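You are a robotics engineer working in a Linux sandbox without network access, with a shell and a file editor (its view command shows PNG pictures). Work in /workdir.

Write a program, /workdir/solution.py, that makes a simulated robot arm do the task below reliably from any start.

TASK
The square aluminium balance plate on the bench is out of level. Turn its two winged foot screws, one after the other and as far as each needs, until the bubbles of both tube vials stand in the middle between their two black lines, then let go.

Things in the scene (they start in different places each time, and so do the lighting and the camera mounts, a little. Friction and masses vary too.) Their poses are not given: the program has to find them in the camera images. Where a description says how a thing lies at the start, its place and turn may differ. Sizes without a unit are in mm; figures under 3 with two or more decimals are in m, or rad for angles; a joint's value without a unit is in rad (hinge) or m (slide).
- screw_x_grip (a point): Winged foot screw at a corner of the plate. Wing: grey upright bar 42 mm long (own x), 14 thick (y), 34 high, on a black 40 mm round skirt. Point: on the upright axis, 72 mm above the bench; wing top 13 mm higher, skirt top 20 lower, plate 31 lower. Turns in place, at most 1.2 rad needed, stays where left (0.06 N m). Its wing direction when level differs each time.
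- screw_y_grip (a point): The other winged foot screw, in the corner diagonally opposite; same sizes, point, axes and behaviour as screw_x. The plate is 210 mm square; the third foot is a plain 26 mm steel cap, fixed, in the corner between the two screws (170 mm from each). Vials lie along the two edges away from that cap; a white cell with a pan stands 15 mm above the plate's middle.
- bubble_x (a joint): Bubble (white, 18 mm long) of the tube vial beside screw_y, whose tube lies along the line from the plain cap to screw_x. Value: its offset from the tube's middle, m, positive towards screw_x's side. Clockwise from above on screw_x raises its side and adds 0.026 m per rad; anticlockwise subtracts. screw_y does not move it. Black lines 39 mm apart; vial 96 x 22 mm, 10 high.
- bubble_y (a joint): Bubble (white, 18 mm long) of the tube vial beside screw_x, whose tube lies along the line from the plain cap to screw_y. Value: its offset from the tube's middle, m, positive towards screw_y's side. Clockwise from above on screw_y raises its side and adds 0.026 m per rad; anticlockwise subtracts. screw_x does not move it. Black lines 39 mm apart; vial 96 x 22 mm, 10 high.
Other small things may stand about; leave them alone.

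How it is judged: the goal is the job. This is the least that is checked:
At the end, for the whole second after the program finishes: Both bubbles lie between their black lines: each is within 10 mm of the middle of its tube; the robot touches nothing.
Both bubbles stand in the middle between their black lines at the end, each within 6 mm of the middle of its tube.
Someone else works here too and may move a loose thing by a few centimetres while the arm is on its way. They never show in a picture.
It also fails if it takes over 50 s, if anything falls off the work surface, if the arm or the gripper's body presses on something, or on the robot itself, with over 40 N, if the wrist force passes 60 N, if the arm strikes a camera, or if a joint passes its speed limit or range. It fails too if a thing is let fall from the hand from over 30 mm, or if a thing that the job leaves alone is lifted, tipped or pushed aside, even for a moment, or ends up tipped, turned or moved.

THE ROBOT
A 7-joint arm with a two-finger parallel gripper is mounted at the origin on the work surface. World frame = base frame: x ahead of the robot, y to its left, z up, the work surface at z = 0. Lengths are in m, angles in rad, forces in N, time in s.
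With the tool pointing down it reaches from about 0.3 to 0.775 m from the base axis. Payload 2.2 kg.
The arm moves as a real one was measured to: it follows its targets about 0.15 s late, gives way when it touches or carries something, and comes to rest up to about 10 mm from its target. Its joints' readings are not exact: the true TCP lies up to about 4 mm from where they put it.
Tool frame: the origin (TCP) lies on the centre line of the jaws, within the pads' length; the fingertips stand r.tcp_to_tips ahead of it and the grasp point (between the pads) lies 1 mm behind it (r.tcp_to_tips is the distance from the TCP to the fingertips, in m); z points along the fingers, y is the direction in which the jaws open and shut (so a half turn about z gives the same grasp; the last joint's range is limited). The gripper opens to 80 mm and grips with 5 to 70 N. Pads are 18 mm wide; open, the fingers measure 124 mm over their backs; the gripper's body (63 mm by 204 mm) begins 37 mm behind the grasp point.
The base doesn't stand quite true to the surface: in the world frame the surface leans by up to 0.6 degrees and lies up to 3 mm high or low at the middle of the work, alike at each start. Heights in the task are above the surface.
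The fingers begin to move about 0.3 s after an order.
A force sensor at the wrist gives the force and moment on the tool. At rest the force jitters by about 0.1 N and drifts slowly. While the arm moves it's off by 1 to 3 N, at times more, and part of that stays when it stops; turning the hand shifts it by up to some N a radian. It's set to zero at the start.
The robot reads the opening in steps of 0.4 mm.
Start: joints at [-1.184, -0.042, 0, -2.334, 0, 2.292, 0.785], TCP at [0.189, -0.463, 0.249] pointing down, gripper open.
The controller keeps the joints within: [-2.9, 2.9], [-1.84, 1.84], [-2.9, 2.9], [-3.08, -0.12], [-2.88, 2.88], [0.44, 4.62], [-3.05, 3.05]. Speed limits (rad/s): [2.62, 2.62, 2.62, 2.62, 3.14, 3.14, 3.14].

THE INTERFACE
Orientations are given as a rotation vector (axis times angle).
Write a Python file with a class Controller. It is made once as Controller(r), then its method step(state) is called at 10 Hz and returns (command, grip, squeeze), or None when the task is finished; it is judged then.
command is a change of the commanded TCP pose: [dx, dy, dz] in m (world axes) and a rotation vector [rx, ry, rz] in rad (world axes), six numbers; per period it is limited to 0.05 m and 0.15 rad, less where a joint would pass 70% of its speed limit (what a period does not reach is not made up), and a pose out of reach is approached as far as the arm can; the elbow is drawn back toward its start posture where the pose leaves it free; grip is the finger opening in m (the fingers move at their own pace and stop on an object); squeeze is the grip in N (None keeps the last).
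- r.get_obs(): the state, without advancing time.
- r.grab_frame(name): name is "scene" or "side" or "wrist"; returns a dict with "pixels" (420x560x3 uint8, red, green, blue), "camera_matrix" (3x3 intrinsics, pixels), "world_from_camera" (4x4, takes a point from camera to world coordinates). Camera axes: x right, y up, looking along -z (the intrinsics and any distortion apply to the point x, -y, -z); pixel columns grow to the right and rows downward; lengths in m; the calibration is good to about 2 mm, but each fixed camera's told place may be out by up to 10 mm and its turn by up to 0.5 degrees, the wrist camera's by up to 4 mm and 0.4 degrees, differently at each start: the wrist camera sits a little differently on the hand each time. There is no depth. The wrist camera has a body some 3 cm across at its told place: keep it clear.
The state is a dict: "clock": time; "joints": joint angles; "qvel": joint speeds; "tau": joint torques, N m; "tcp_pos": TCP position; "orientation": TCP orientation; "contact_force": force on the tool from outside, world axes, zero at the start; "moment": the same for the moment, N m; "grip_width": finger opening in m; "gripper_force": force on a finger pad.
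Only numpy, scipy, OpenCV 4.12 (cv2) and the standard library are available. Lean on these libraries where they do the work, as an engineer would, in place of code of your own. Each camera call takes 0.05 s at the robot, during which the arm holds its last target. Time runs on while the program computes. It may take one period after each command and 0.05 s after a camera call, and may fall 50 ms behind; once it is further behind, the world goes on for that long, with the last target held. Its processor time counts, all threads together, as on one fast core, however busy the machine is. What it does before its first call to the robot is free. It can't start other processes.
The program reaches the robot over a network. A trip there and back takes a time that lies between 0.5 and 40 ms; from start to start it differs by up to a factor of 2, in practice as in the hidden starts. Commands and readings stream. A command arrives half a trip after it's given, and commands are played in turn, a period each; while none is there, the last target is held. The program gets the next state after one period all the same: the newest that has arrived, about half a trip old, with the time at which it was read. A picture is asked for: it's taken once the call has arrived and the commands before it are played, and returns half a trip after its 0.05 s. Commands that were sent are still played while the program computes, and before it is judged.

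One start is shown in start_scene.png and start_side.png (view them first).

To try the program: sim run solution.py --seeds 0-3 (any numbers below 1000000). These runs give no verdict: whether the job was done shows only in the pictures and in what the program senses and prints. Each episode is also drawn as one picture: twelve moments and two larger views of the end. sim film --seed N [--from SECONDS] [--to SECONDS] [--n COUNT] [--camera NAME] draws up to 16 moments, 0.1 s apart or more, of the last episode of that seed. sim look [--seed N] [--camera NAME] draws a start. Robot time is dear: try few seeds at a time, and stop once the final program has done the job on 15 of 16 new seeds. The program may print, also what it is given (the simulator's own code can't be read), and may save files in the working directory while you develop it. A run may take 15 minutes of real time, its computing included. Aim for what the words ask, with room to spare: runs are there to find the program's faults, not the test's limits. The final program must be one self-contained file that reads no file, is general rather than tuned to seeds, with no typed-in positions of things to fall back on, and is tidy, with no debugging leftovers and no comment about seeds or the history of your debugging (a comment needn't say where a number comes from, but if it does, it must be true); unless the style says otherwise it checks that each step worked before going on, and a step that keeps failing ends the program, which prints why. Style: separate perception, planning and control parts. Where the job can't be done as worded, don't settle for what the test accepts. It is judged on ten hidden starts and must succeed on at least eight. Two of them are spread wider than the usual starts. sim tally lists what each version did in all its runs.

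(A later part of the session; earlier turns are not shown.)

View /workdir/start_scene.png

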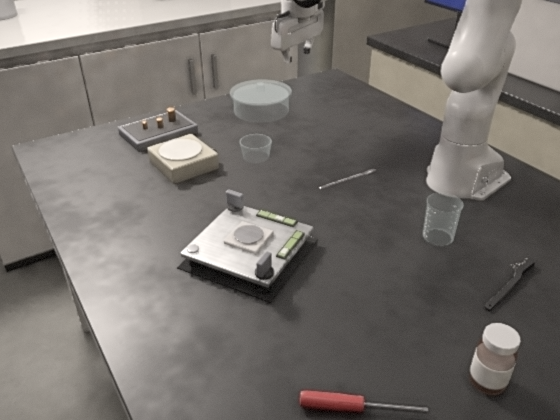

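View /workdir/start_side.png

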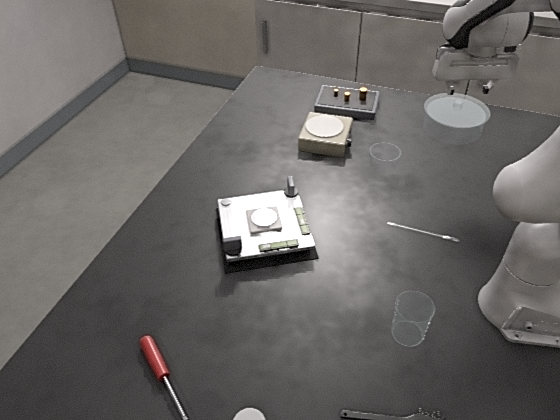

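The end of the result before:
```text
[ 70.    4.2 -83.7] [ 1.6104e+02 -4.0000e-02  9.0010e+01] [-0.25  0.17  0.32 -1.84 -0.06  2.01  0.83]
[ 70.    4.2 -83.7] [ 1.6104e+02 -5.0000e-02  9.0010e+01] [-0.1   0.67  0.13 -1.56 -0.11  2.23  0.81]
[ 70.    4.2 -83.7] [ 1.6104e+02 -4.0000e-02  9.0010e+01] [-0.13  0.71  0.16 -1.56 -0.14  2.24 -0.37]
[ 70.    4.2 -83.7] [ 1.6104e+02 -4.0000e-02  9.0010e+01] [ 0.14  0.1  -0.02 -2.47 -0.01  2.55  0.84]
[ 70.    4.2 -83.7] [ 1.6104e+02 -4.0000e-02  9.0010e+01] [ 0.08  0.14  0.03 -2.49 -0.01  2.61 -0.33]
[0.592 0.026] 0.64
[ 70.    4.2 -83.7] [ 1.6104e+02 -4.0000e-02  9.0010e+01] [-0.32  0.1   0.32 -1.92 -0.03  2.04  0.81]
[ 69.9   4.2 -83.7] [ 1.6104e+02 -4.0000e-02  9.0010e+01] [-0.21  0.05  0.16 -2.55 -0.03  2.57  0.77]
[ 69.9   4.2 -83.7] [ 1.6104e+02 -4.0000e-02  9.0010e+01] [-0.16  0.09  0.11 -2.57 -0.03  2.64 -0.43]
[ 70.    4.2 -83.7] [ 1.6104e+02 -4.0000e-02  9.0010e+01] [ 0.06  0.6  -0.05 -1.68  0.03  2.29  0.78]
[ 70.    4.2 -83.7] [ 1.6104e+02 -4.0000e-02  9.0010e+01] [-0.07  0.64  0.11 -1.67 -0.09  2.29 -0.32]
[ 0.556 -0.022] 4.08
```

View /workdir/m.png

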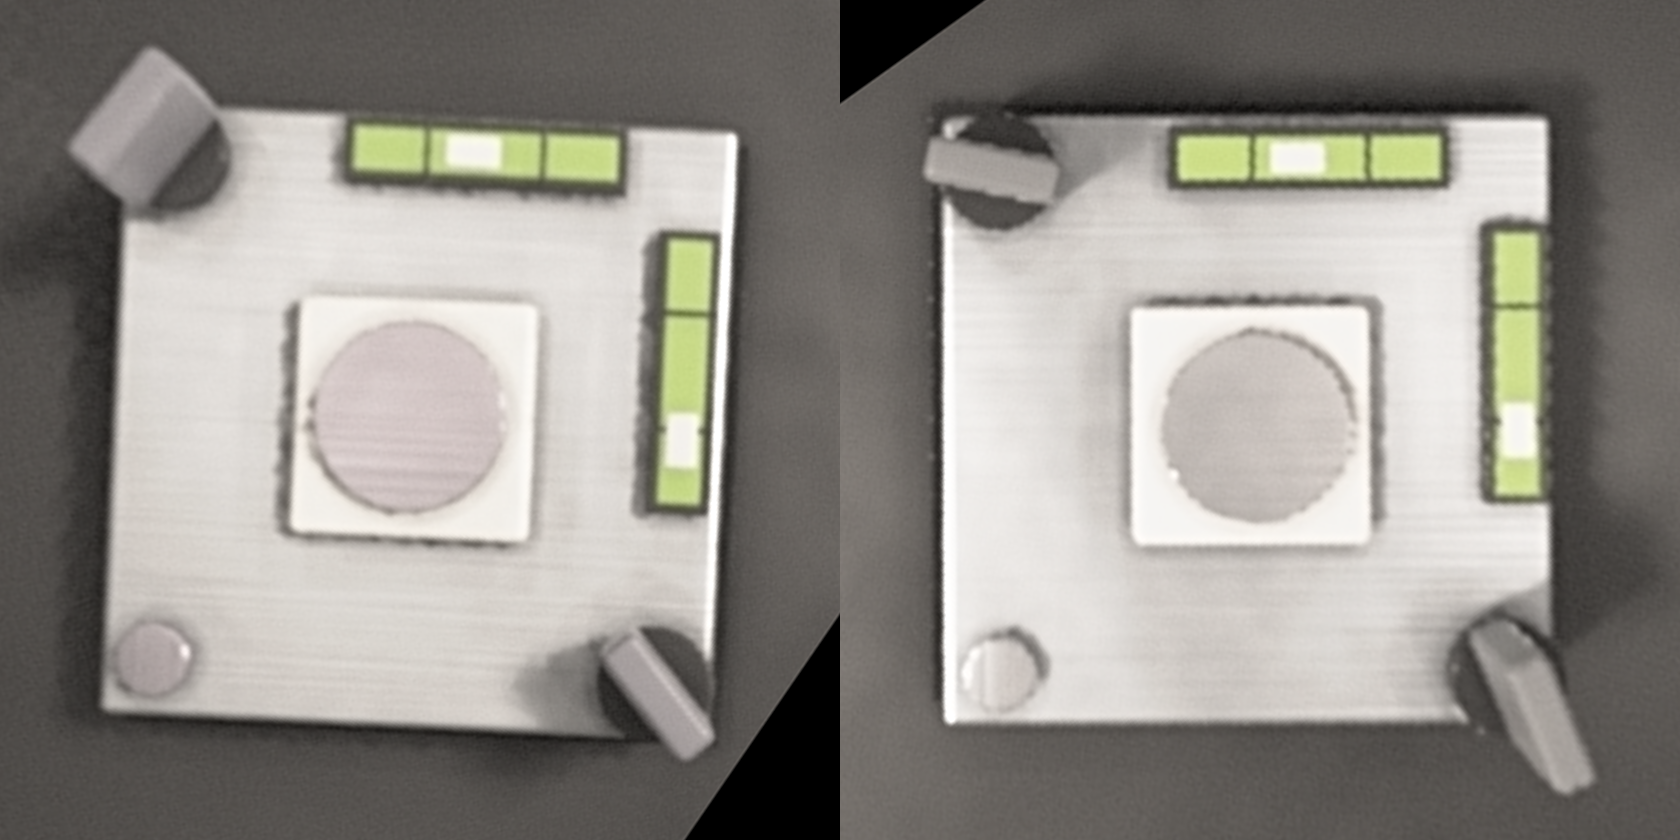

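```bash
cd /workdir; cat > solution.py <<'E'
"""Level the balance plate by turning its two winged foot screws.

The fixed cameras find the plate. Then, until both bubbles are centred: read the vials
with the wrist camera, look at one screw from above, grip its wing and turn it.

Plate frame: origin in the plate's middle, the plain cap in the (-x, -y) corner. Screw i
lies along axis i from the cap and moves the bubble of vial i, which is parallel to axis i.
"""
from dataclasses import dataclass

import cv2
import numpy as np
from scipy.ndimage import gaussian_filter1d, map_coordinates, uniform_filter1d
from scipy.optimize import minimize
from scipy.spatial.transform import Rotation

# The balance (m, rad). Heights are above the bench.
SCREW_PLACES = np.array([[0.085, -0.085], [-0.085, 0.085]])
VIAL_PLACES = np.array([[0.020, 0.089], [0.089, 0.020]])
VIAL_Z = 0.051
TUBE_LENGTH, TUBE_WIDTH = 0.090, 0.016      # the green window of a vial
BUBBLE_LENGTH = 0.018
BUBBLE_PER_RAD = 0.026
WING_LENGTH, WING_THICKNESS, WING_TOP_Z = 0.042, 0.014, 0.085
SKIRT_RADIUS, SKIRT_Z = 0.020, 0.052

# The job (m, rad, N, s).
CENTRED = 0.002             # a bubble this near the middle needs no turn
ACCEPTABLE = 0.006
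SURVEY_Z, LOOK_Z, HOVER_Z, GRIP_Z = 0.32, 0.135, 0.118, 0.075
OPENING = 0.056
SOFT_SQUEEZE, FIRM_SQUEEZE = 8.0, 20.0
LAST_TURN_START = 36.0      # a turn with its check has to end within the 50 s allowed
MAX_FAILURES = 3


class StepFailed(Exception):
    """A step did not have the result it should have."""


def rot2(angle):
    c, s = np.cos(angle), np.sin(angle)
    return np.array([[c, -s], [s, c]])


def heading(vector):
    return float(np.arctan2(vector[1], vector[0]))


# ------------------------------------------------------------------------- perception

@dataclass
class PlanarPose:
    xy: np.ndarray
    yaw: float

    def to_world(self, point):
        return self.xy + rot2(self.yaw) @ point


class View:
    """A camera picture with its calibration."""

    def __init__(self, frame):
        self.pixels = np.asarray(frame["pixels"], np.float32)
        pose = np.asarray(frame["world_from_camera"]) @ np.diag([1.0, -1.0, -1.0, 1.0])
        self.origin = pose[:3, 3]
        self.projection = np.asarray(frame["camera_matrix"]) @ np.linalg.inv(pose)[:3]

    def rectify(self, pose, z, half_size, pitch):
        """Picture of the level plane at height z, centred on pose, columns along its x."""
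        nx, ny = (int(round(h / pitch)) for h in half_size)
        plane = np.zeros((4, 3))
        plane[:2, :2] = rot2(pose.yaw) * pitch
        plane[:, 2] = [*pose.to_world(-pitch * np.array([nx, ny])), z, 1.0]
        return cv2.warpPerspective(self.pixels, self.projection @ plane, (2 * nx + 1, 2 * ny + 1),
                                   flags=cv2.INTER_LINEAR | cv2.WARP_INVERSE_MAP)


def greenness(image):
    red, green, blue = cv2.split(image)
    return np.minimum(green - blue, 3 * (green - red)) / (green + 20)


def vials_template(yaw, pitch):
    """Filter that answers to the two green tubes with nothing green around them."""
    n = int(0.135 / pitch)
    grid = np.moveaxis(np.mgrid[-n:n + 1, -n:n + 1][::-1], 0, -1) * pitch @ rot2(yaw)
    half = np.array([TUBE_LENGTH, TUBE_WIDTH]) / 2
    outside = np.minimum((np.abs(grid - VIAL_PLACES[0]) - half).max(-1),
                         (np.abs(grid - VIAL_PLACES[1]) - half[::-1]).max(-1))
    tubes, surround = outside < 0.001, (outside > 0.008) & (outside < 0.02)
    return (tubes / tubes.sum() - surround / surround.sum()).astype(np.float32)


class PlateFinder:
    """Finds the plate roughly, by the L that its two green vials make."""
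    PITCH = 0.004
    MIN_SCORE = 0.03

    def __init__(self):
        yaws = np.linspace(0, 2 * np.pi, 72, endpoint=False)
        self.templates = [(yaw, vials_template(yaw, self.PITCH)) for yaw in yaws]

    def find(self, view, centre, half_size):
        """(score, pose) of the best match within a region of the bench, or None."""
        image = view.rectify(PlanarPose(np.asarray(centre), 0.0), VIAL_Z, half_size, self.PITCH)
        green = np.clip(greenness(image) - 0.05, 0, 0.2)
        best, best_score = None, self.MIN_SCORE
        for yaw, template in self.templates:
            scores = cv2.matchTemplate(green, template, cv2.TM_CCORR)
            _, score, _, cell = cv2.minMaxLoc(scores)
            if score > best_score:
                shift = (np.array(cell) - (np.array(scores.shape[::-1]) - 1) / 2) * self.PITCH
                best, best_score = (score, PlanarPose(centre + shift, yaw)), score
        return best


def locate_tube(view, guess):
    """Pose of the green tube that lies near the guessed pose."""
    pitch, half_size = 0.0005, np.array([0.06, 0.02])
    green = greenness(view.rectify(guess, VIAL_Z, half_size, pitch))
    mask = green > max(0.5 * np.percentile(green, 90), 0.06)
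    mask = cv2.morphologyEx(mask.astype(np.uint8), cv2.MORPH_OPEN, np.ones((5, 5), np.uint8))
    if not mask.any():
        raise StepFailed("a vial is not in view")
    corners = cv2.boxPoints(cv2.minAreaRect(cv2.findNonZero(mask))) * pitch - half_size
    width, length = sorted(np.linalg.norm(np.diff(corners[:3], axis=0), axis=1))
    if abs(length - TUBE_LENGTH) > 0.01 or abs(width - TUBE_WIDTH) > 0.007:
        raise StepFailed("a vial is not wholly in view")
    return PlanarPose(guess.to_world(corners.mean(0)), guess.yaw)


def read_bubble(view, tube):
    """Offset of the bubble from the middle of the tube, along the tube's x."""
    pitch = 0.00025
    profile = view.rectify(tube, VIAL_Z, (0.055, 0.003), pitch).mean(0)
    x = (np.arange(len(profile)) - len(profile) // 2) * pitch
    slope = gaussian_filter1d(profile[:, 1], 2, order=1)
    start = x[np.argmax(np.where(abs(x + TUBE_LENGTH / 2) < 0.004, slope, -np.inf))]
    end = x[np.argmin(np.where(abs(x - TUBE_LENGTH / 2) < 0.004, slope, np.inf))]
    middle, scale = (start + end) / 2, TUBE_LENGTH / (end - start)

    # The white bubble is much brighter in blue than the green liquid.
    inside = (x > start + 0.001) & (x < end - 0.001)
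    blue = profile[:, 2]
    liquid = np.median(blue[inside])
    smooth = uniform_filter1d(np.where(inside, blue, liquid), int(BUBBLE_LENGTH / pitch))
    peak = np.argmax(smooth)
    white = inside & (abs(x - x[peak]) < 0.014) & (blue > (liquid + smooth[peak]) / 2)
    if smooth[peak] < 1.15 * liquid or abs(white.sum() * pitch - BUBBLE_LENGTH) > 0.005:
        raise StepFailed("a bubble cannot be made out")
    return float((x[white].mean() - middle) * scale)


def read_plate(view, rough):
    """The plate's exact pose and both bubbles' offsets, from a picture taken above it."""
    centres = np.array([
        locate_tube(view, PlanarPose(rough.to_world(place), rough.yaw + i * np.pi / 2)).xy
        for i, place in enumerate(VIAL_PLACES)])
    yaw = heading(centres[1] - centres[0]) - heading(VIAL_PLACES[1] - VIAL_PLACES[0])
    plate = PlanarPose(centres.mean(0) - rot2(yaw) @ VIAL_PLACES.mean(0), yaw)
    bubbles = [read_bubble(view, PlanarPose(centre, yaw + i * np.pi / 2))
               for i, centre in enumerate(centres)]
    return plate, np.array(bubbles)


class WingFinder:
    """Fits the outline of a grey wing on its black skirt to a picture taken above it.

    Points are in the plane of the wing's top, relative to the screw's expected place.
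    """
    PITCH, HALF_SIZE, SEARCH = 0.0005, 0.05, 0.014
    MIN_SIDES, MIN_RIM = 0.4, 0.2

    def __init__(self, view, expected):
        self.expected = expected
        self.camera = view.origin[:2] - expected
        self.shrink = (view.origin[2] - WING_TOP_Z) / (view.origin[2] - SKIRT_Z)
        image = view.rectify(PlanarPose(expected, 0.0), WING_TOP_Z, [self.HALF_SIZE] * 2, self.PITCH)
        light = cv2.GaussianBlur(np.log(image.mean(2) + 10), (0, 0), 1.6)
        gradient = np.array(np.gradient(light)[::-1])
        self.edges = gradient / (np.linalg.norm(gradient, axis=0) + 0.03)

    def at_skirt_height(self, points):
        """Where points at the skirt's height appear in the plane of the wing's top."""
        return self.camera + (points - self.camera) * self.shrink

    def rise(self, points, normals):
        """How clearly (-1 to 1) the picture brightens along the normals at the points."""
        cells = np.moveaxis((points[..., ::-1] + self.HALF_SIZE) / self.PITCH, -1, 0)
        return sum(map_coordinates(self.edges[k], cells, order=1) * normals[..., k] for k in (0, 1))

    def evidence(self, centres, yaw):
        """Edge strength at the wing's sides, its ends and the skirt's rim, per centre."""
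        along, across = rot2(yaw).T
        centres = centres[:, None]
        sides, ends, rim = 0.0, 0.0, 0.0
        for sign in (1, -1):
            normal = sign * across
            top = centres + normal * WING_THICKNESS / 2 + np.outer(np.linspace(-0.013, 0.013, 9), along)
            foot = self.at_skirt_height(top)
            outline = np.where(((foot - top) @ normal > 0)[..., None], foot, top)
            sides += self.rise(outline, -normal).mean(1) / 2

            tip = centres + sign * along * WING_LENGTH / 2 + np.outer([-0.003, 0, 0.003], across)
            ends += np.abs(self.rise(tip, along).mean(1)) / 2

            angles = yaw + sign * np.linspace(0.7, np.pi - 0.7, 9)
            radial = np.c_[np.cos(angles), np.sin(angles)]
            rim += self.rise(self.at_skirt_height(centres + SKIRT_RADIUS * radial), radial).mean(1) / 2
        return sides, ends, rim

    def score(self, centres, yaw):
        sides, ends, rim = self.evidence(centres, yaw)
        return sides + 0.3 * ends + rim

    def find(self):
        """Pose of the wing, its yaw known up to a half turn."""
        steps = np.linspace(-self.SEARCH, self.SEARCH, 19)
        centres = np.stack(np.meshgrid(steps, steps), -1).reshape(-1, 2)
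        yaws = np.linspace(0, np.pi, 40, endpoint=False)
        scores = np.array([self.score(centres, yaw) for yaw in yaws])
        i, j = np.unravel_index(scores.argmax(), scores.shape)
        first = np.r_[centres[j], yaws[i]]
        simplex = np.vstack([first, first + np.diag([0.001, 0.001, 0.04])])
        fit = minimize(lambda p: -self.score(p[None, :2], p[2])[0], first, method="Nelder-Mead",
                       options={"initial_simplex": simplex, "maxfev": 80}).x
        sides, _, rim = self.evidence(fit[None, :2], fit[2])
        if sides[0] < self.MIN_SIDES or rim[0] < self.MIN_RIM:
            raise StepFailed("the wing is not where it was expected")
        return PlanarPose(self.expected + fit[:2], float(fit[2]))


# --------------------------------------------------------------------------- planning

def survey_pose(plate_xy, attempt):
    """Hand pose from which the wrist camera sees both vials; each retry looks from a new side."""
    yaw = heading(plate_xy) + (0.0, 0.6, -0.6)[attempt % 3]
    return np.r_[plate_xy + rot2(yaw) @ [0.015, 0.0], SURVEY_Z], yaw


def look_pose(screw_xy):
    """Hand pose that puts the wrist camera almost straight above a screw."""
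    yaw = heading(screw_xy)
    return np.r_[screw_xy - rot2(yaw) @ [0.052, 0.0], LOOK_Z], yaw


def next_screw(bubbles):
    """Index of the screw to turn next, or None if the plate is level."""
    worst = int(np.argmax(np.abs(bubbles)))
    return worst if abs(bubbles[worst]) > CENTRED else None


def plan_turn(wing, bubble):
    """Hand yaws at the start and end of the turn, well within the last joint's range."""
    turn = bubble / BUBBLE_PER_RAD      # anticlockwise lowers the offset
    easiest = heading(wing.xy) + 0.3
    start = wing.yaw + np.pi * np.round((easiest - wing.yaw - turn / 2) / np.pi)
    return start, start + turn


# ---------------------------------------------------------------------------- control

def pointing_down(yaw):
    return Rotation.from_euler("xz", [np.pi, yaw])


def ease(steps):
    """Shares of a smooth motion that fall in each of its periods."""
    return np.diff(0.5 - 0.5 * np.cos(np.linspace(0, np.pi, int(np.ceil(steps)) + 1)))


class Arm:
    """Motions of the downward-pointing hand, as generators that yield one command a period."""
    STEP, YAW_STEP = 0.026, 0.085       # mean travel per period in free space
    GUARD_FORCE, ABORT_FORCE = 10.0, 30.0
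    FORCE_DEADBAND, COMPLIANCE = 3.0, 0.00012

    def __init__(self, state):
        self.state = state
        self.target = self.position.copy()
        self.target_rotation = self.rotation
        self.yaw = heading(self.rotation.apply([1.0, 0.0, 0.0]))
        self.opening, self.squeeze = OPENING, SOFT_SQUEEZE
        self.tare()

    @property
    def position(self):
        return np.asarray(self.state["tcp_pos"])

    @property
    def rotation(self):
        return Rotation.from_rotvec(np.array(self.state["orientation"]))

    @property
    def force(self):
        return np.asarray(self.state["contact_force"]) - self.force_zero

    def tare(self):
        self.force_zero = np.array(self.state["contact_force"])

    def command(self, shift=(0.0, 0.0, 0.0), turn=(0.0, 0.0, 0.0)):
        self.target = self.target + shift
        self.target_rotation = Rotation.from_rotvec(turn) * self.target_rotation
        return np.r_[shift, turn], self.opening, self.squeeze

    def wait(self, periods):
        for _ in range(periods):
            yield self.command()

    def move(self, position, yaw, step=STEP, guarded=False):
        """Straight move; a guarded one fails when the hand meets something."""
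        shift, spin = position - self.target, yaw - self.yaw
        trim = (pointing_down(self.yaw) * self.target_rotation.inv()).as_rotvec()
        for share in ease(max(np.linalg.norm(shift) / step, abs(spin) / self.YAW_STEP, 4)):
            if guarded and np.linalg.norm(self.force) > self.GUARD_FORCE:
                raise StepFailed("the hand met something on its way down")
            self.yaw += spin * share
            left = (pointing_down(self.yaw) * self.target_rotation.inv()).as_rotvec()
            trim = trim * (1 - share)
            yield self.command(shift * share, left - Rotation.from_euler("z", spin * share).apply(trim))

    def arrive(self, position, tolerance=0.015):
        """Lets the arm catch up, and checks that it got there."""
        yield from self.wait(3)
        for _ in range(8):
            if np.linalg.norm(position - self.position) < tolerance:
                return
            yield self.command()
        raise StepFailed("the arm did not reach its place")

    def settle(self, position):
        """Trims away the error with which the arm comes to rest."""
        yield from self.wait(2)
        for _ in range(12):
            if np.linalg.norm(self.force) > self.GUARD_FORCE:
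                raise StepFailed("the hand met something beside the wing")
            error = position - self.position
            twist = (pointing_down(self.yaw) * self.rotation.inv()).as_rotvec()
            if np.linalg.norm(error) < 0.0012 and np.linalg.norm(twist) < 0.015:
                return
            yield self.command(0.25 * error, 0.2 * twist)
        if np.linalg.norm(position - self.position) > 0.005:
            raise StepFailed("the hand did not settle around the wing")

    def comply(self, spin=0.0):
        """Command that turns the hand and gives way to the force on it."""
        size = np.linalg.norm(self.force)
        if size > self.ABORT_FORCE:
            raise StepFailed("the force on the screw grew too large")
        excess = self.force * max(0.0, 1 - self.FORCE_DEADBAND / max(size, 1e-6))
        self.yaw += spin
        return self.command(self.COMPLIANCE * excess, (0.0, 0.0, spin))

    def holds_wing(self):
        return abs(self.state["grip_width"] - WING_THICKNESS) < 0.003

    def grip_wing(self):
        """Closes softly, so that the wing centres the hand, and then squeezes."""
        self.tare()
        self.opening, self.squeeze = 0.0, SOFT_SQUEEZE
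        for _ in range(20):
            yield self.comply()
            if self.state["grip_width"] < WING_THICKNESS + 0.003:
                break
        self.squeeze = FIRM_SQUEEZE
        for _ in range(4):
            yield self.comply()
        if not self.holds_wing():
            raise StepFailed("the jaws did not close on the wing")

    def turn_wing(self, yaw):
        spin = yaw - self.yaw
        for share in ease(max(abs(spin) / 0.065, 4)):
            yield self.comply(spin * share)
        for _ in range(3):
            yield self.comply()
        for _ in range(5):
            lag = (pointing_down(yaw) * self.rotation.inv()).as_rotvec()[2]
            if abs(lag) < 0.012:
                break
            yield self.comply(0.35 * lag)
        if not self.holds_wing():
            raise StepFailed("the wing slipped from the jaws")

    def let_go(self):
        """Opens the jaws and lifts the hand clear of the wing."""
        self.opening = OPENING
        for _ in range(20):
            if self.state["grip_width"] > OPENING - 0.012:
                yield from self.move(np.r_[self.target[:2], LOOK_Z], self.yaw, step=0.012)
                return
            yield self.command()
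        raise StepFailed("the jaws did not open")


# ------------------------------------------------------------------------------- task

class Controller:
    def __init__(self, r):
        self.robot = r
        self.finder = PlateFinder()
        self.arm = None
        self.script = self.run()

    def step(self, state):
        self.arm = self.arm or Arm(state)
        self.arm.state = state
        return next(self.script, None)

    def view(self, camera):
        return View(self.robot.grab_frame(camera))

    def run(self):
        try:
            yield from self.level_plate()
        except StepFailed as failure:
            print(f"Giving up: {failure}.")

    def level_plate(self):
        plate, failures = None, 0
        while True:
            plate, bubbles = yield from self.survey(plate)
            clock = self.arm.state["clock"]
            print(f"{clock:.1f} s: bubbles at {np.round(1000 * bubbles, 1)} mm")
            screw = next_screw(bubbles)
            if screw is None:
                print("The plate is level.")
                return
            if clock > LAST_TURN_START:
                if np.abs(bubbles).max() > ACCEPTABLE:
                    raise StepFailed("the plate is not level and there is no time for another turn")
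                print("The plate is level within tolerance; there is no time to refine it.")
                return
            try:
                yield from self.turn_screw(plate.to_world(SCREW_PLACES[screw]), bubbles[screw])
            except StepFailed as failure:
                failures += 1
                if failures == MAX_FAILURES:
                    raise
                print(f"Trying again: {failure}.")

    def spot_plate(self):
        """Rough pose of the plate from the fixed camera that sees it best."""
        found = [self.finder.find(self.view(camera), np.array([0.5, 0.0]), (0.42, 0.62))
                 for camera in ("scene", "side")]
        found = [match for match in found if match]
        if not found:
            raise StepFailed("the fixed cameras do not show the plate")
        return max(found, key=lambda match: match[0])[1]

    def survey(self, plate):
        """Goes above the plate and returns its pose and the bubbles' offsets."""
        for attempt in range(MAX_FAILURES):
            try:
                plate = plate or self.spot_plate()
                position, yaw = survey_pose(plate.xy, attempt)
                yield from self.arm.move(position, yaw)
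                yield from self.arm.arrive(position)
                view = self.view("wrist")
                match = self.finder.find(view, plate.xy, (0.25, 0.25))
                plate = match and match[1]
                if not plate:
                    raise StepFailed("the wrist camera does not show the plate")
                return read_plate(view, plate)
            except StepFailed as failure:
                if attempt == MAX_FAILURES - 1:
                    raise
                print(f"Looking again: {failure}.")

    def turn_screw(self, screw_xy, bubble):
        """Turns the screw near screw_xy as far as takes its bubble to the middle."""
        arm = self.arm
        position, yaw = look_pose(screw_xy)
        yield from arm.move(position, yaw)
        yield from arm.arrive(position)
        wing = WingFinder(self.view("wrist"), screw_xy).find()
        start_yaw, end_yaw = plan_turn(wing, bubble)

        above, grip = np.r_[wing.xy, HOVER_Z], np.r_[wing.xy, GRIP_Z]
        yield from arm.move(above, start_yaw, step=0.012)
        yield from arm.arrive(above)
        arm.tare()
        try:
            yield from arm.move(grip, start_yaw, step=0.005, guarded=True)
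            yield from arm.settle(grip)
            yield from arm.grip_wing()
            yield from arm.turn_wing(end_yaw)
        except StepFailed:
            yield from arm.let_go()
            raise
        yield from arm.let_go()
E
python3 - <<'E'
import re
s=open('/workdir/solution.py').read()
old=s[s.index("        trim = (pointing_down(self.yaw)"):s.index("    def arrive")]
new='''        trim = (pointing_down(self.yaw).inv() * self.target_rotation).as_rotvec()
        done = 0.0
        for share in ease(max(np.linalg.norm(shift) / step, abs(spin) / self.YAW_STEP, 4)):
            if guarded and np.linalg.norm(self.force) > self.GUARD_FORCE:
                raise StepFailed("the hand met something on its way down")
            done += share
            self.yaw += spin * share
            rotation = pointing_down(self.yaw) * Rotation.from_rotvec(trim * (1 - done))
            yield self.command(shift * share, (rotation * self.target_rotation.inv()).as_rotvec())

'''
open('/workdir/solution.py','w').write(s.replace(old,new))
E
cat > t3.py <<'E'
import pickle,glob,cv2,numpy as np,time
from solution import *
np.set_printoptions(precision=4,suppress=True)
F=PlateFinder();out=[]
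for fn in sorted(glob.glob('d/p1*')):
    l=pickle.load(open(fn,'rb'))
    for i in(0,1):
        t=time.process_time();print(F.find(View(l[i][2]),np.array([.5,0]),(.42,.62)),time.process_time()-t)
    v=View(l[2][2]);t=time.process_time();m=F.find(v,np.array([.56,0]),(.25,.25));p,b=read_plate(v,m[1]);print(m,p,b,time.process_time()-t)
    for i in range(3,7):
        v=View(l[i][2]);e=p.to_world(SCREW_PLACES[(i-3)//2]);t=time.process_time();W=WingFinder(v,e);W.MIN_SIDES=W.MIN_RIM=0;w=W.find()
        print(w,(w.xy-e)*1e3,np.ravel(W.evidence((w.xy-e)[None],w.yaw)),time.process_time()-t)
        im=v.rectify(w,WING_TOP_Z,(.04,.04),.00025).astype('u1')[...,::-1].copy();cv2.rectangle(im,(76,132),(244,188),(0,0,255));out.append(im)
cv2.imwrite('m.png',np.vstack([np.hstack(out[i:i+4]) for i in(0,4)]))
E
python3 t3.py
```

View /workdir/m.png

```text
(0.05064217001199722, PlanarPose(xy=array([0.596, 0.036]), yaw=np.float64(0.6108652381980153))) 0.03880306599999983
(0.12572035193443298, PlanarPose(xy=array([0.588, 0.028]), yaw=np.float64(0.6108652381980153))) 0.03601893700000014
(0.09846457093954086, PlanarPose(xy=array([0.592, 0.024]), yaw=np.float64(0.6108652381980153))) PlanarPose(xy=array([0.5897, 0.0252]), yaw=0.5915727311489002) [-0.0041 -0.0233] 0.05201327999999994
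PlanarPose(xy=array([0.7079, 0.0006]), yaw=2.9754265918282012) [ 0.2095 -1.4427] [0.5121 0.564  0.733 ] 0.08025196099999987
PlanarPose(xy=array([0.7065, 0.0004]), yaw=2.865532679841344) [-1.2251 -1.6338] [0.6485 0.6244 0.2942] 0.08013578900000007
PlanarPose(xy=array([0.4724, 0.048 ]), yaw=1.5265440440792888) [ 0.6649 -0.3753] [0.6326 0.8131 0.3292] 0.07791649999999994
PlanarPose(xy=array([0.4712, 0.0475]), yaw=1.509342112643083) [-0.5637 -0.8553] [0.8356 0.6996 0.5747] 0.07772845999999989
None 0.036990944999999886
(0.07048195600509644, PlanarPose(xy=array([0.564, 0.   ]), yaw=np.float64(4.101523742186674))) 0.03605421600000014
(0.08523283153772354, PlanarPose(xy=array([ 0.556, -0.02 ]), yaw=np.float64(4.101523742186674))) PlanarPose(xy=array([ 0.5566, -0.0184]), yaw=-2.198779972370422) [-0.004  -0.0228] 0.05066325100000002
PlanarPose(xy=array([ 0.4395, -0.0374]), yaw=2.908251114403078) [ 1.567  -0.1847] [0.6898 0.501  0.4072] 0.07535535100000001
PlanarPose(xy=array([ 0.4396, -0.0392]), yaw=2.856196278687195) [ 1.6572 -1.9783] [0.5782 0.5257 0.2703] 0.07464394099999994
PlanarPose(xy=array([0.6758, 0.0005]), yaw=0.6347427481004226) [0.3874 0.0812] [0.2659 0.4797 0.6428] 0.07484880099999991
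PlanarPose(xy=array([ 0.6774, -0.0029]), yaw=0.9063728888539939) [ 2.0129 -3.3036] [0.6985 0.6847 0.4119] 0.07570414100000011
```

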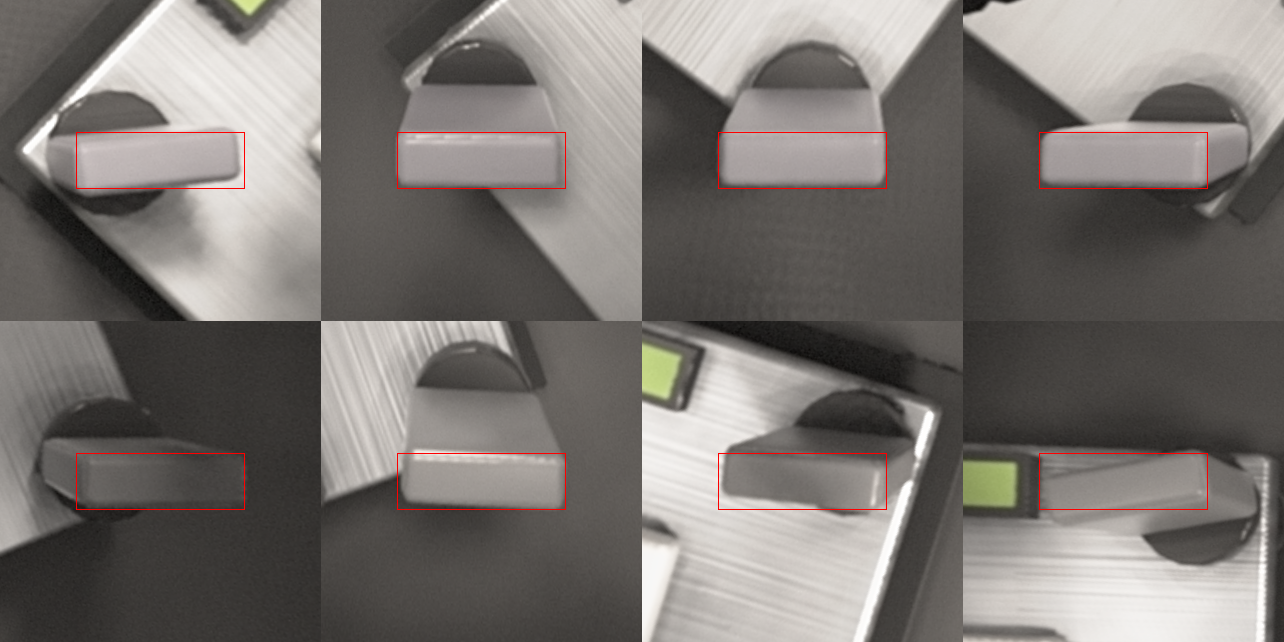

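```bash
cd /workdir; sed -i 's/greenness(image) - 0.05, 0, 0.2/greenness(image) - 0.02, 0, 0.2/; s/MIN_SCORE = 0.03/MIN_SCORE = 0.015/' solution.py; python3 t3.py | grep -v '^Planar' | cut -c1-110
cat > tail.py <<'E'

import pickle, uuid
_C=Controller
class Controller(_C):
    def __init__(s,r):
        super().__init__(r); s.frames=[]; s.states=[]; s.turns=[]
    def view(s,c):
        f=s.robot.grab_frame(c); s.frames.append((c,s.arm.state,f)); return View(f)
    def turn_screw(s,xy,b):
        s.turns.append((len(s.frames),xy,b)); yield from super().turn_screw(xy,b)
    def step(s,st):
        o=super().step(st); s.states.append((st,s.arm.target,s.arm.yaw,s.arm.opening,s.arm.force))
        if o is None:
            n=uuid.uuid4().hex[:6]; print('log',n); pickle.dump((s.frames,s.states,s.turns),open(f'/workdir/d/r_{n}.pk','wb'))
        return o
E
cat > an.py <<'E'
import pickle,glob,cv2,numpy as np,sys,os
from solution import *
np.set_printoptions(precision=2,suppress=True,linewidth=200)
F=PlateFinder();rows=[]
for fn in sorted(glob.glob('d/r_*'),key=os.path.getmtime)[-int(sys.argv[1]):]:
    fr,S,T=pickle.load(open(fn,'rb'));print(fn,'t',round(S[-1][0]['clock'],1),'maxF',max(np.linalg.norm(s[4]) for s in S).round(1),'q7',np.array([f(s[0]['joints'][6] for s in S) for f in(min,max)]))
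    look={t[0]:t for t in T};ims=[];last=None
    for i,(c,st,f) in enumerate(fr):
        v=View(f)
        if c!='wrist':
            m=F.find(v,np.array([.5,0]),(.42,.62));print('  ',c,m and (round(m[0],3),m[1].xy),end='');continue
        if i in look:
            e=look[i][1];W=WingFinder(v,e);W.MIN_SIDES=W.MIN_RIM=-1;w=W.find()
            print('\n   wing',(w.xy-e)*1e3,'r',np.hypot(*e).round(2),np.ravel(W.evidence((w.xy-e)[None],w.yaw)),end='')
            im=v.rectify(w,WING_TOP_Z,(.03,.03),.0003).astype('u1')[...,::-1].copy();cv2.rectangle(im,(30,77),(170,123),(0,0,255));ims.append(im)
        else:
            try:
                m=F.find(v,st['tcp_pos'][:2],(.25,.25));p,b=read_plate(v,m[1]);print('\n   plate',round(m[0],3),p.xy*1e3,round(p.yaw,3),b*1e3,end='');last=v,p
            except Exception as x: print('\n   ERR',x)
    print()
    v,p=last
    vi=cv2.resize(np.vstack([v.rectify(PlanarPose(p.to_world(VIAL_PLACES[i]),p.yaw+i*np.pi/2),VIAL_Z,(.06,.015),.0003) for i in(0,1)]).astype('u1')[...,::-1],(401,201))
    ims=(ims+[np.zeros((201,201,3),'u1')]*3)[:3]
    rows.append(np.hstack([cv2.resize(fr[2][2]['pixels'][...,::-1],(268,201))]+ims+[vi]))
cv2.imwrite('m.png',np.vstack(rows))
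E
cat solution.py tail.py > dbg.py; sim run dbg.py --seeds 0-2; python3 an.py 3
```

View /workdir/m.png

```text
(0.07376827299594879, PlanarPose(xy=array([0.6  , 0.036]), yaw=np.float64(0.6108652381980153))) 0.038870544000
(0.14655321836471558, PlanarPose(xy=array([0.588, 0.028]), yaw=np.float64(0.6108652381980153))) 0.035965205999
(0.1212046667933464, PlanarPose(xy=array([0.592, 0.024]), yaw=np.float64(0.6108652381980153))) PlanarPose(xy=a
(0.04100071266293526, PlanarPose(xy=array([0.564, 0.012]), yaw=np.float64(4.101523742186674))) 0.0364087060000
(0.09487743675708771, PlanarPose(xy=array([0.564, 0.   ]), yaw=np.float64(4.101523742186674))) 0.0347182569999
(0.10900985449552536, PlanarPose(xy=array([ 0.556, -0.02 ]), yaw=np.float64(4.101523742186674))) PlanarPose(xy
seed 0: ran (24.67 s)
  peaks (forces smoothed over 0.04 s; joint_speed as a share of its limit): {'wrist_N': 8.31, 'joint_speed': 0.44}
  printed:
    3.0 s: bubbles at [ 22.1 -30.3] mm
    13.1 s: bubbles at [22.  -0.3] mm
    23.3 s: bubbles at [-0.1 -0.3] mm
    The plate is level.
    log b72519
seed 1: ran (23.57 s)
  peaks (forces smoothed over 0.04 s; joint_speed as a share of its limit): {'wrist_N': 9.48, 'joint_speed': 0.41}
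  printed:
    3.3 s: bubbles at [ -9.9 -21.2] mm
    13.5 s: bubbles at [-9.7  0.1] mm
    22.2 s: bubbles at [-0.1  0.1] mm
    The plate is level.
    log ff2c00
seed 2: ran (22.67 s)
  peaks (forces smoothed over 0.04 s; joint_speed as a share of its limit): {'wrist_N': 8.87, 'joint_speed': 0.44}
  printed:
    2.8 s: bubbles at [ -4.  -22.7] mm
    12.8 s: bubbles at [-4.1  1.4] mm
    21.3 s: bubbles at [0.9 1.4] mm
    The plate is level.
    log c7234a
seed 0 drawn, picture: /workdir/pics/film_12_0.png
seed 1 drawn, picture: /workdir/pics/film_12_1.png
seed 2 drawn, picture: /workdir/pics/film_12_2.png
3 run
d/r_ff2c00.pk t 22.2 maxF 11.2 q7 [-0.07  1.39]
   scene (0.067, array([0.64, 0.13]))   side (0.146, array([0.62, 0.12]))
   plate 0.095 [631.06 120.28] 3.15 [ -9.74 -21.09]
   wing [ 0.12 -0.94] r 0.72 [0.57 0.75 0.24]
   plate 0.092 [631.55 119.85] 3.147 [-9.74  0.13]
   wing [ 2.13 -0.13] r 0.58 [0.56 0.26 0.43]
   plate 0.092 [631.58 120.18] 3.149 [-0. -0.]
d/r_b72519.pk t 23.3 maxF 8.9 q7 [-0.42  1.63]
   scene (0.076, array([0.56, 0.05]))   side (0.095, array([0.56, 0.06]))
   plate 0.115 [568.1   48.29] 3.802 [ 22.24 -30.34]
   wing [-0.21 -2.88] r 0.69 [0.6  0.71 0.43]
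   plate 0.117 [567.92  48.09] 3.807 [22.24 -0.13]
   wing [ 1.1 -1. ] r 0.45 [0.71 0.42 0.49]
   plate 0.118 [568.25  47.99] 3.8 [-0.26 -0.13]
d/r_c7234a.pk t 21.3 maxF 9.4 q7 [0.11 1.16]
   scene (0.041, array([0.56, 0.01]))   side (0.095, array([0.56, 0.  ]))
   plate 0.119 [556.77 -18.31] -2.201 [ -4.   -22.76]
   wing [-1.49 -1.11] r 0.68 [0.68 0.54 0.43]
   plate 0.122 [556.74 -18.3 ] -2.202 [-3.99  1.29]
   wing [0.11 0.16] r 0.44 [0.77 0.69 0.5 ]
   plate 0.119 [556.84 -18.26] -2.202 [0.9  1.42]
```

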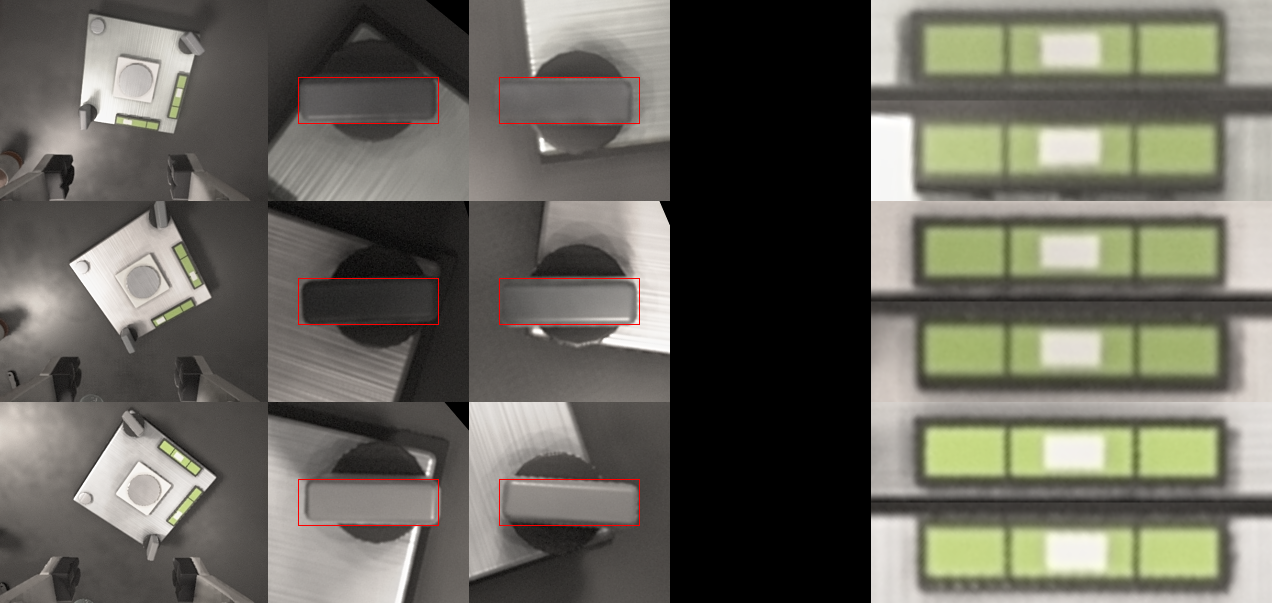

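```bash
cd /workdir; python3 - <<'E'
import pickle,numpy as np
from scipy.spatial.transform import Rotation as R
np.set_printoptions(precision=1,suppress=True,linewidth=200)
fr,S,T=pickle.load(open('d/r_ff2c00.pk','rb'))
for st,t,y,o,f in S:
    if 5.8<st['clock']<12: print(f"{st['clock']:.1f}",st['tcp_pos']*1e3,(t-st['tcp_pos'])*1e3,f'{y:.2f}',f"{st['grip_width']*1e3:.1f} {st['gripper_force']:.1f}",f,f"{st['moment'][2]:.2f}")
E
```

View /workdir/pics/film_12_1.png

```text
5.8 [712.1  33.9 119.5] [ 5.   0.9 -1.5] 0.93 55.9 0.0 [-0.5  2.5 -0.3] 0.06
5.9 [713.5  33.5 119.1] [ 3.6  1.2 -1.1] 0.93 55.9 0.0 [-0.7  3.2 -0.5] 0.04
6.0 [713.9  33.4 119.2] [ 3.2  1.3 -2.5] 0.93 55.9 0.0 [0. 0. 0.] 0.04
6.1 [714.   33.3 119.5] [ 3.1  1.4 -6.5] 0.93 55.9 0.0 [0.1 0.2 0.1] 0.05
6.2 [713.9  33.2 119.2] [  3.2   1.5 -11.9] 0.93 55.9 0.0 [0.1 0.2 0.5] 0.05
6.3 [713.3  32.5 117.2] [  3.7   2.2 -16.9] 0.93 55.9 0.0 [ 0.4 -0.1  0.3] 0.04
6.4 [711.9  31.8 112.5] [  5.1   2.9 -19.7] 0.93 55.9 0.0 [0.5 0.4 1. ] 0.04
6.5 [710.   31.6 105.8] [  7.    3.1 -20. ] 0.93 55.9 0.0 [ 0.5 -0.5  0. ] 0.03
6.6 [708.4  31.7  98.3] [  8.7   3.  -18.3] 0.93 55.9 0.0 [-0.3  0.1 -0.8] 0.04
6.7 [707.7  31.8  91.1] [  9.3   2.9 -14.8] 0.93 55.9 0.0 [-1.  -1.5  1.1] 0.05
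6.8 [707.8  31.8  84.6] [ 9.2  2.9 -9.6] 0.93 55.9 0.0 [ 0.   0.4 -1.4] 0.03
6.9 [708.2  31.7  79.6] [ 8.9  3.  -4.6] 0.93 55.9 0.0 [-0.3 -0.2 -0.7] 0.04
7.0 [708.7  31.8  77.1] [ 8.4  2.9 -2.1] 0.93 55.9 0.0 [ 0.1 -0.3 -0.4] 0.04
7.1 [709.2  31.8  76.9] [ 9.8  3.6 -2.3] 0.93 55.9 0.0 [0.1 0.5 0.2] 0.04
7.2 [709.9  31.9  77.4] [10.9  4.2 -3.5] 0.93 55.9 0.0 [ 0.1 -0.3 -0.2] 0.04
7.3 [710.5  32.3  77.9] [12.   4.5 -4.7] 0.93 55.9 0.0 [-0.  -0.3  0.3] 0.04
7.4 [711.6  32.9  78.1] [12.2  4.2 -5.7] 0.93 55.9 0.0 [ 0.  -0.6  0.3] 0.04
7.5 [713.   33.6  77.5] [11.9  3.8 -5.7] 0.93 55.9 0.0 [-0.1 -0.5  0.5] 0.04
7.6 [714.4  34.2  76.5] [11.1  3.4 -5. ] 0.93 55.9 0.0 [ 0.   0.  -0.3] 0.05
7.7 [715.7  34.5  75.4] [10.2  3.1 -4. ] 0.93 55.9 0.0 [ 0.4 -0.  -0. ] 0.04
7.8 [716.7  34.6  74.6] [ 9.1  3.  -3.3] 0.93 55.9 0.0 [0. 0. 0.] 0.04
7.9 [717.5  34.7  74.4] [ 8.4  2.9 -3. ] 0.93 55.9 0.0 [ 0.2 -0.4 -0.2] 0.04
8.0 [717.8  34.8  74.4] [ 8.   2.9 -3.1] 0.93 55.9 0.0 [-0.1 -0.2 -0.1] 0.04
8.1 [718.   34.8  74.5] [ 7.9  2.8 -3.1] 0.93 55.9 0.0 [ 0.1 -0.4 -0.2] 0.04
8.2 [718.   34.8  74.5] [ 7.8  2.8 -3.1] 0.93 49.9 0.0 [-0.1 -0.2 -0.4] 0.04
8.3 [718.   34.8  74.4] [ 7.8  2.8 -3.1] 0.93 40.4 0.0 [-0.  -0.1  0. ] 0.03
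8.4 [718.   34.8  74.4] [ 7.8  2.8 -3.1] 0.93 30.2 0.0 [ 0.  -0.2 -0.2] 0.04
8.5 [718.1  34.8  74.4] [ 7.8  2.8 -3. ] 0.93 20.4 2.4 [ 1.5 -1.9 -0.9] -0.00
8.6 [720.8  33.3  74.4] [ 4.7  4.2 -2.9] 0.93 14.0 8.0 [-5.2 -3.1  2.1] 0.07
8.7 [720.8  33.2  74.3] [ 4.3  4.1 -2.3] 0.93 14.0 20.0 [-6.  -2.1  6.5] 0.04
8.8 [720.8  33.2  74.3] [ 3.8  4.  -1.7] 0.93 14.0 20.0 [-5.9 -1.5  7.2] 0.04
8.9 [720.8  33.2  74.3] [ 3.3  3.8 -1.2] 0.93 14.0 20.0 [-5.9 -1.7  6.5] 0.04
9.0 [720.8  33.2  74.3] [ 2.9  3.7 -0.7] 0.92 14.0 20.0 [-5.7 -1.7  6.1] 0.04
9.1 [720.8  33.1  74.3] [ 2.5  3.6 -0.3] 0.88 14.0 20.0 [-5.2 -1.8  5.6] 0.04
9.2 [720.8  33.1  74.3] [2.1 3.5 0. ] 0.83 14.0 20.0 [-5.  -1.4  5.4] 0.10
9.3 [720.7  33.1  74.3] [2.  3.5 0.3] 0.76 14.0 20.0 [-3.7 -0.8  4.3] 0.12
9.4 [720.7  33.   74.3] [2.  3.6 0.3] 0.67 14.0 20.0 [-1.5 -0.5  3. ] 0.12
9.5 [720.8  32.9  74.4] [1.9 3.7 0.3] 0.57 14.0 20.0 [-0.2 -1.2  2.3] 0.12
9.6 [720.9  32.8  74.4] [1.7 3.8 0.3] 0.47 14.0 20.0 [ 1.3 -0.9  1.2] 0.12
9.7 [721.   32.6  74.5] [1.8 3.9 0.2] 0.38 14.0 20.0 [ 4.  -1.2 -0.2] 0.12
9.8 [721.2  32.4  74.6] [ 2.1  3.9 -0.1] 0.29 14.0 20.0 [ 6.4 -2.5 -3. ] 0.12
9.9 [721.4  32.2  74.6] [ 2.3  4.  -0.4] 0.22 14.0 20.0 [ 5.9 -2.  -4.2] 0.12
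10.0 [721.5  32.   74.6] [ 2.7  4.  -0.7] 0.16 14.0 20.0 [ 6.5 -1.9 -3.7] 0.11
10.1 [721.5  31.8  74.6] [ 3.1  4.1 -0.9] 0.13 14.0 20.0 [ 6.7 -2.2 -3. ] 0.10
10.2 [721.6  31.6  74.6] [ 3.6  4.1 -1.1] 0.12 14.0 20.0 [ 6.8 -2.5 -2.5] 0.10
10.3 [721.7  31.4  74.6] [ 4.   4.1 -1.4] 0.12 14.0 20.0 [ 6.6 -3.  -3. ] 0.10
10.4 [721.7  31.4  74.6] [ 4.3  4.  -1.5] 0.12 14.0 20.0 [ 5.2 -2.5 -2.6] 0.10
10.5 [721.7  31.3  74.6] [ 4.5  3.8 -1.7] 0.12 14.0 20.0 [ 5.  -2.9 -2.2] 0.11
10.6 [721.8  31.3  74.6] [ 4.8  3.7 -1.8] 0.10 14.0 20.0 [ 4.4 -2.8 -2.2] 0.10
10.7 [721.8  31.3  74.6] [ 5.   3.5 -1.9] 0.09 14.0 20.0 [ 4.  -3.1 -1.7] 0.11
10.8 [721.8  31.3  74.6] [ 5.1  3.4 -1.9] 0.09 14.0 20.0 [ 3.1 -3.1 -1.7] 0.11
10.9 [721.8  31.3  74.6] [ 5.2  3.3 -2. ] 0.08 14.0 20.0 [ 3.6 -3.2 -1.2] 0.10
11.0 [721.8  31.3  74.6] [ 5.2  3.3 -2. ] 0.08 14.0 20.0 [ 2.8 -3.5 -1.5] 0.10
11.1 [721.8  31.2  74.6] [ 5.2  3.3 -2. ] 0.08 14.0 20.0 [ 2.9 -3.1 -1. ] 0.10
11.2 [721.8  31.2  74.6] [ 5.2  3.3 -2. ] 0.08 14.0 20.0 [ 2.9 -3.2 -1. ] 0.10
11.3 [721.8  31.2  74.6] [ 5.2  3.4 -2. ] 0.08 14.0 20.0 [ 2.8 -2.9 -1.3] 0.10
11.4 [721.9  31.6  74.6] [ 5.2  2.9 -2. ] 0.08 20.0 0.0 [ 1.3 -1.1 -0.9] 0.03
11.5 [721.8  32.6  74.6] [ 5.2  2.  -2. ] 0.08 29.5 0.0 [ 1.1 -1.4 -0.5] 0.03
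11.6 [721.8  33.1  74.5] [ 5.3  1.5 -1.9] 0.08 39.7 0.0 [ 0.6 -1.1 -0.3] 0.04
11.7 [721.8  33.2  74.5] [5.3 1.3 2.2] 0.08 49.5 0.0 [ 1.  -1.3 -0.3] 0.04
11.8 [721.8  33.5  74.5] [ 5.3  1.1 13.7] 0.08 55.2 0.0 [ 0.7 -1.1 -0.6] 0.03
11.9 [722.6  33.7  75.5] [ 4.4  0.8 28.3] 0.08 55.9 0.0 [ 0.4 -0.9 -0.2] 0.03
```

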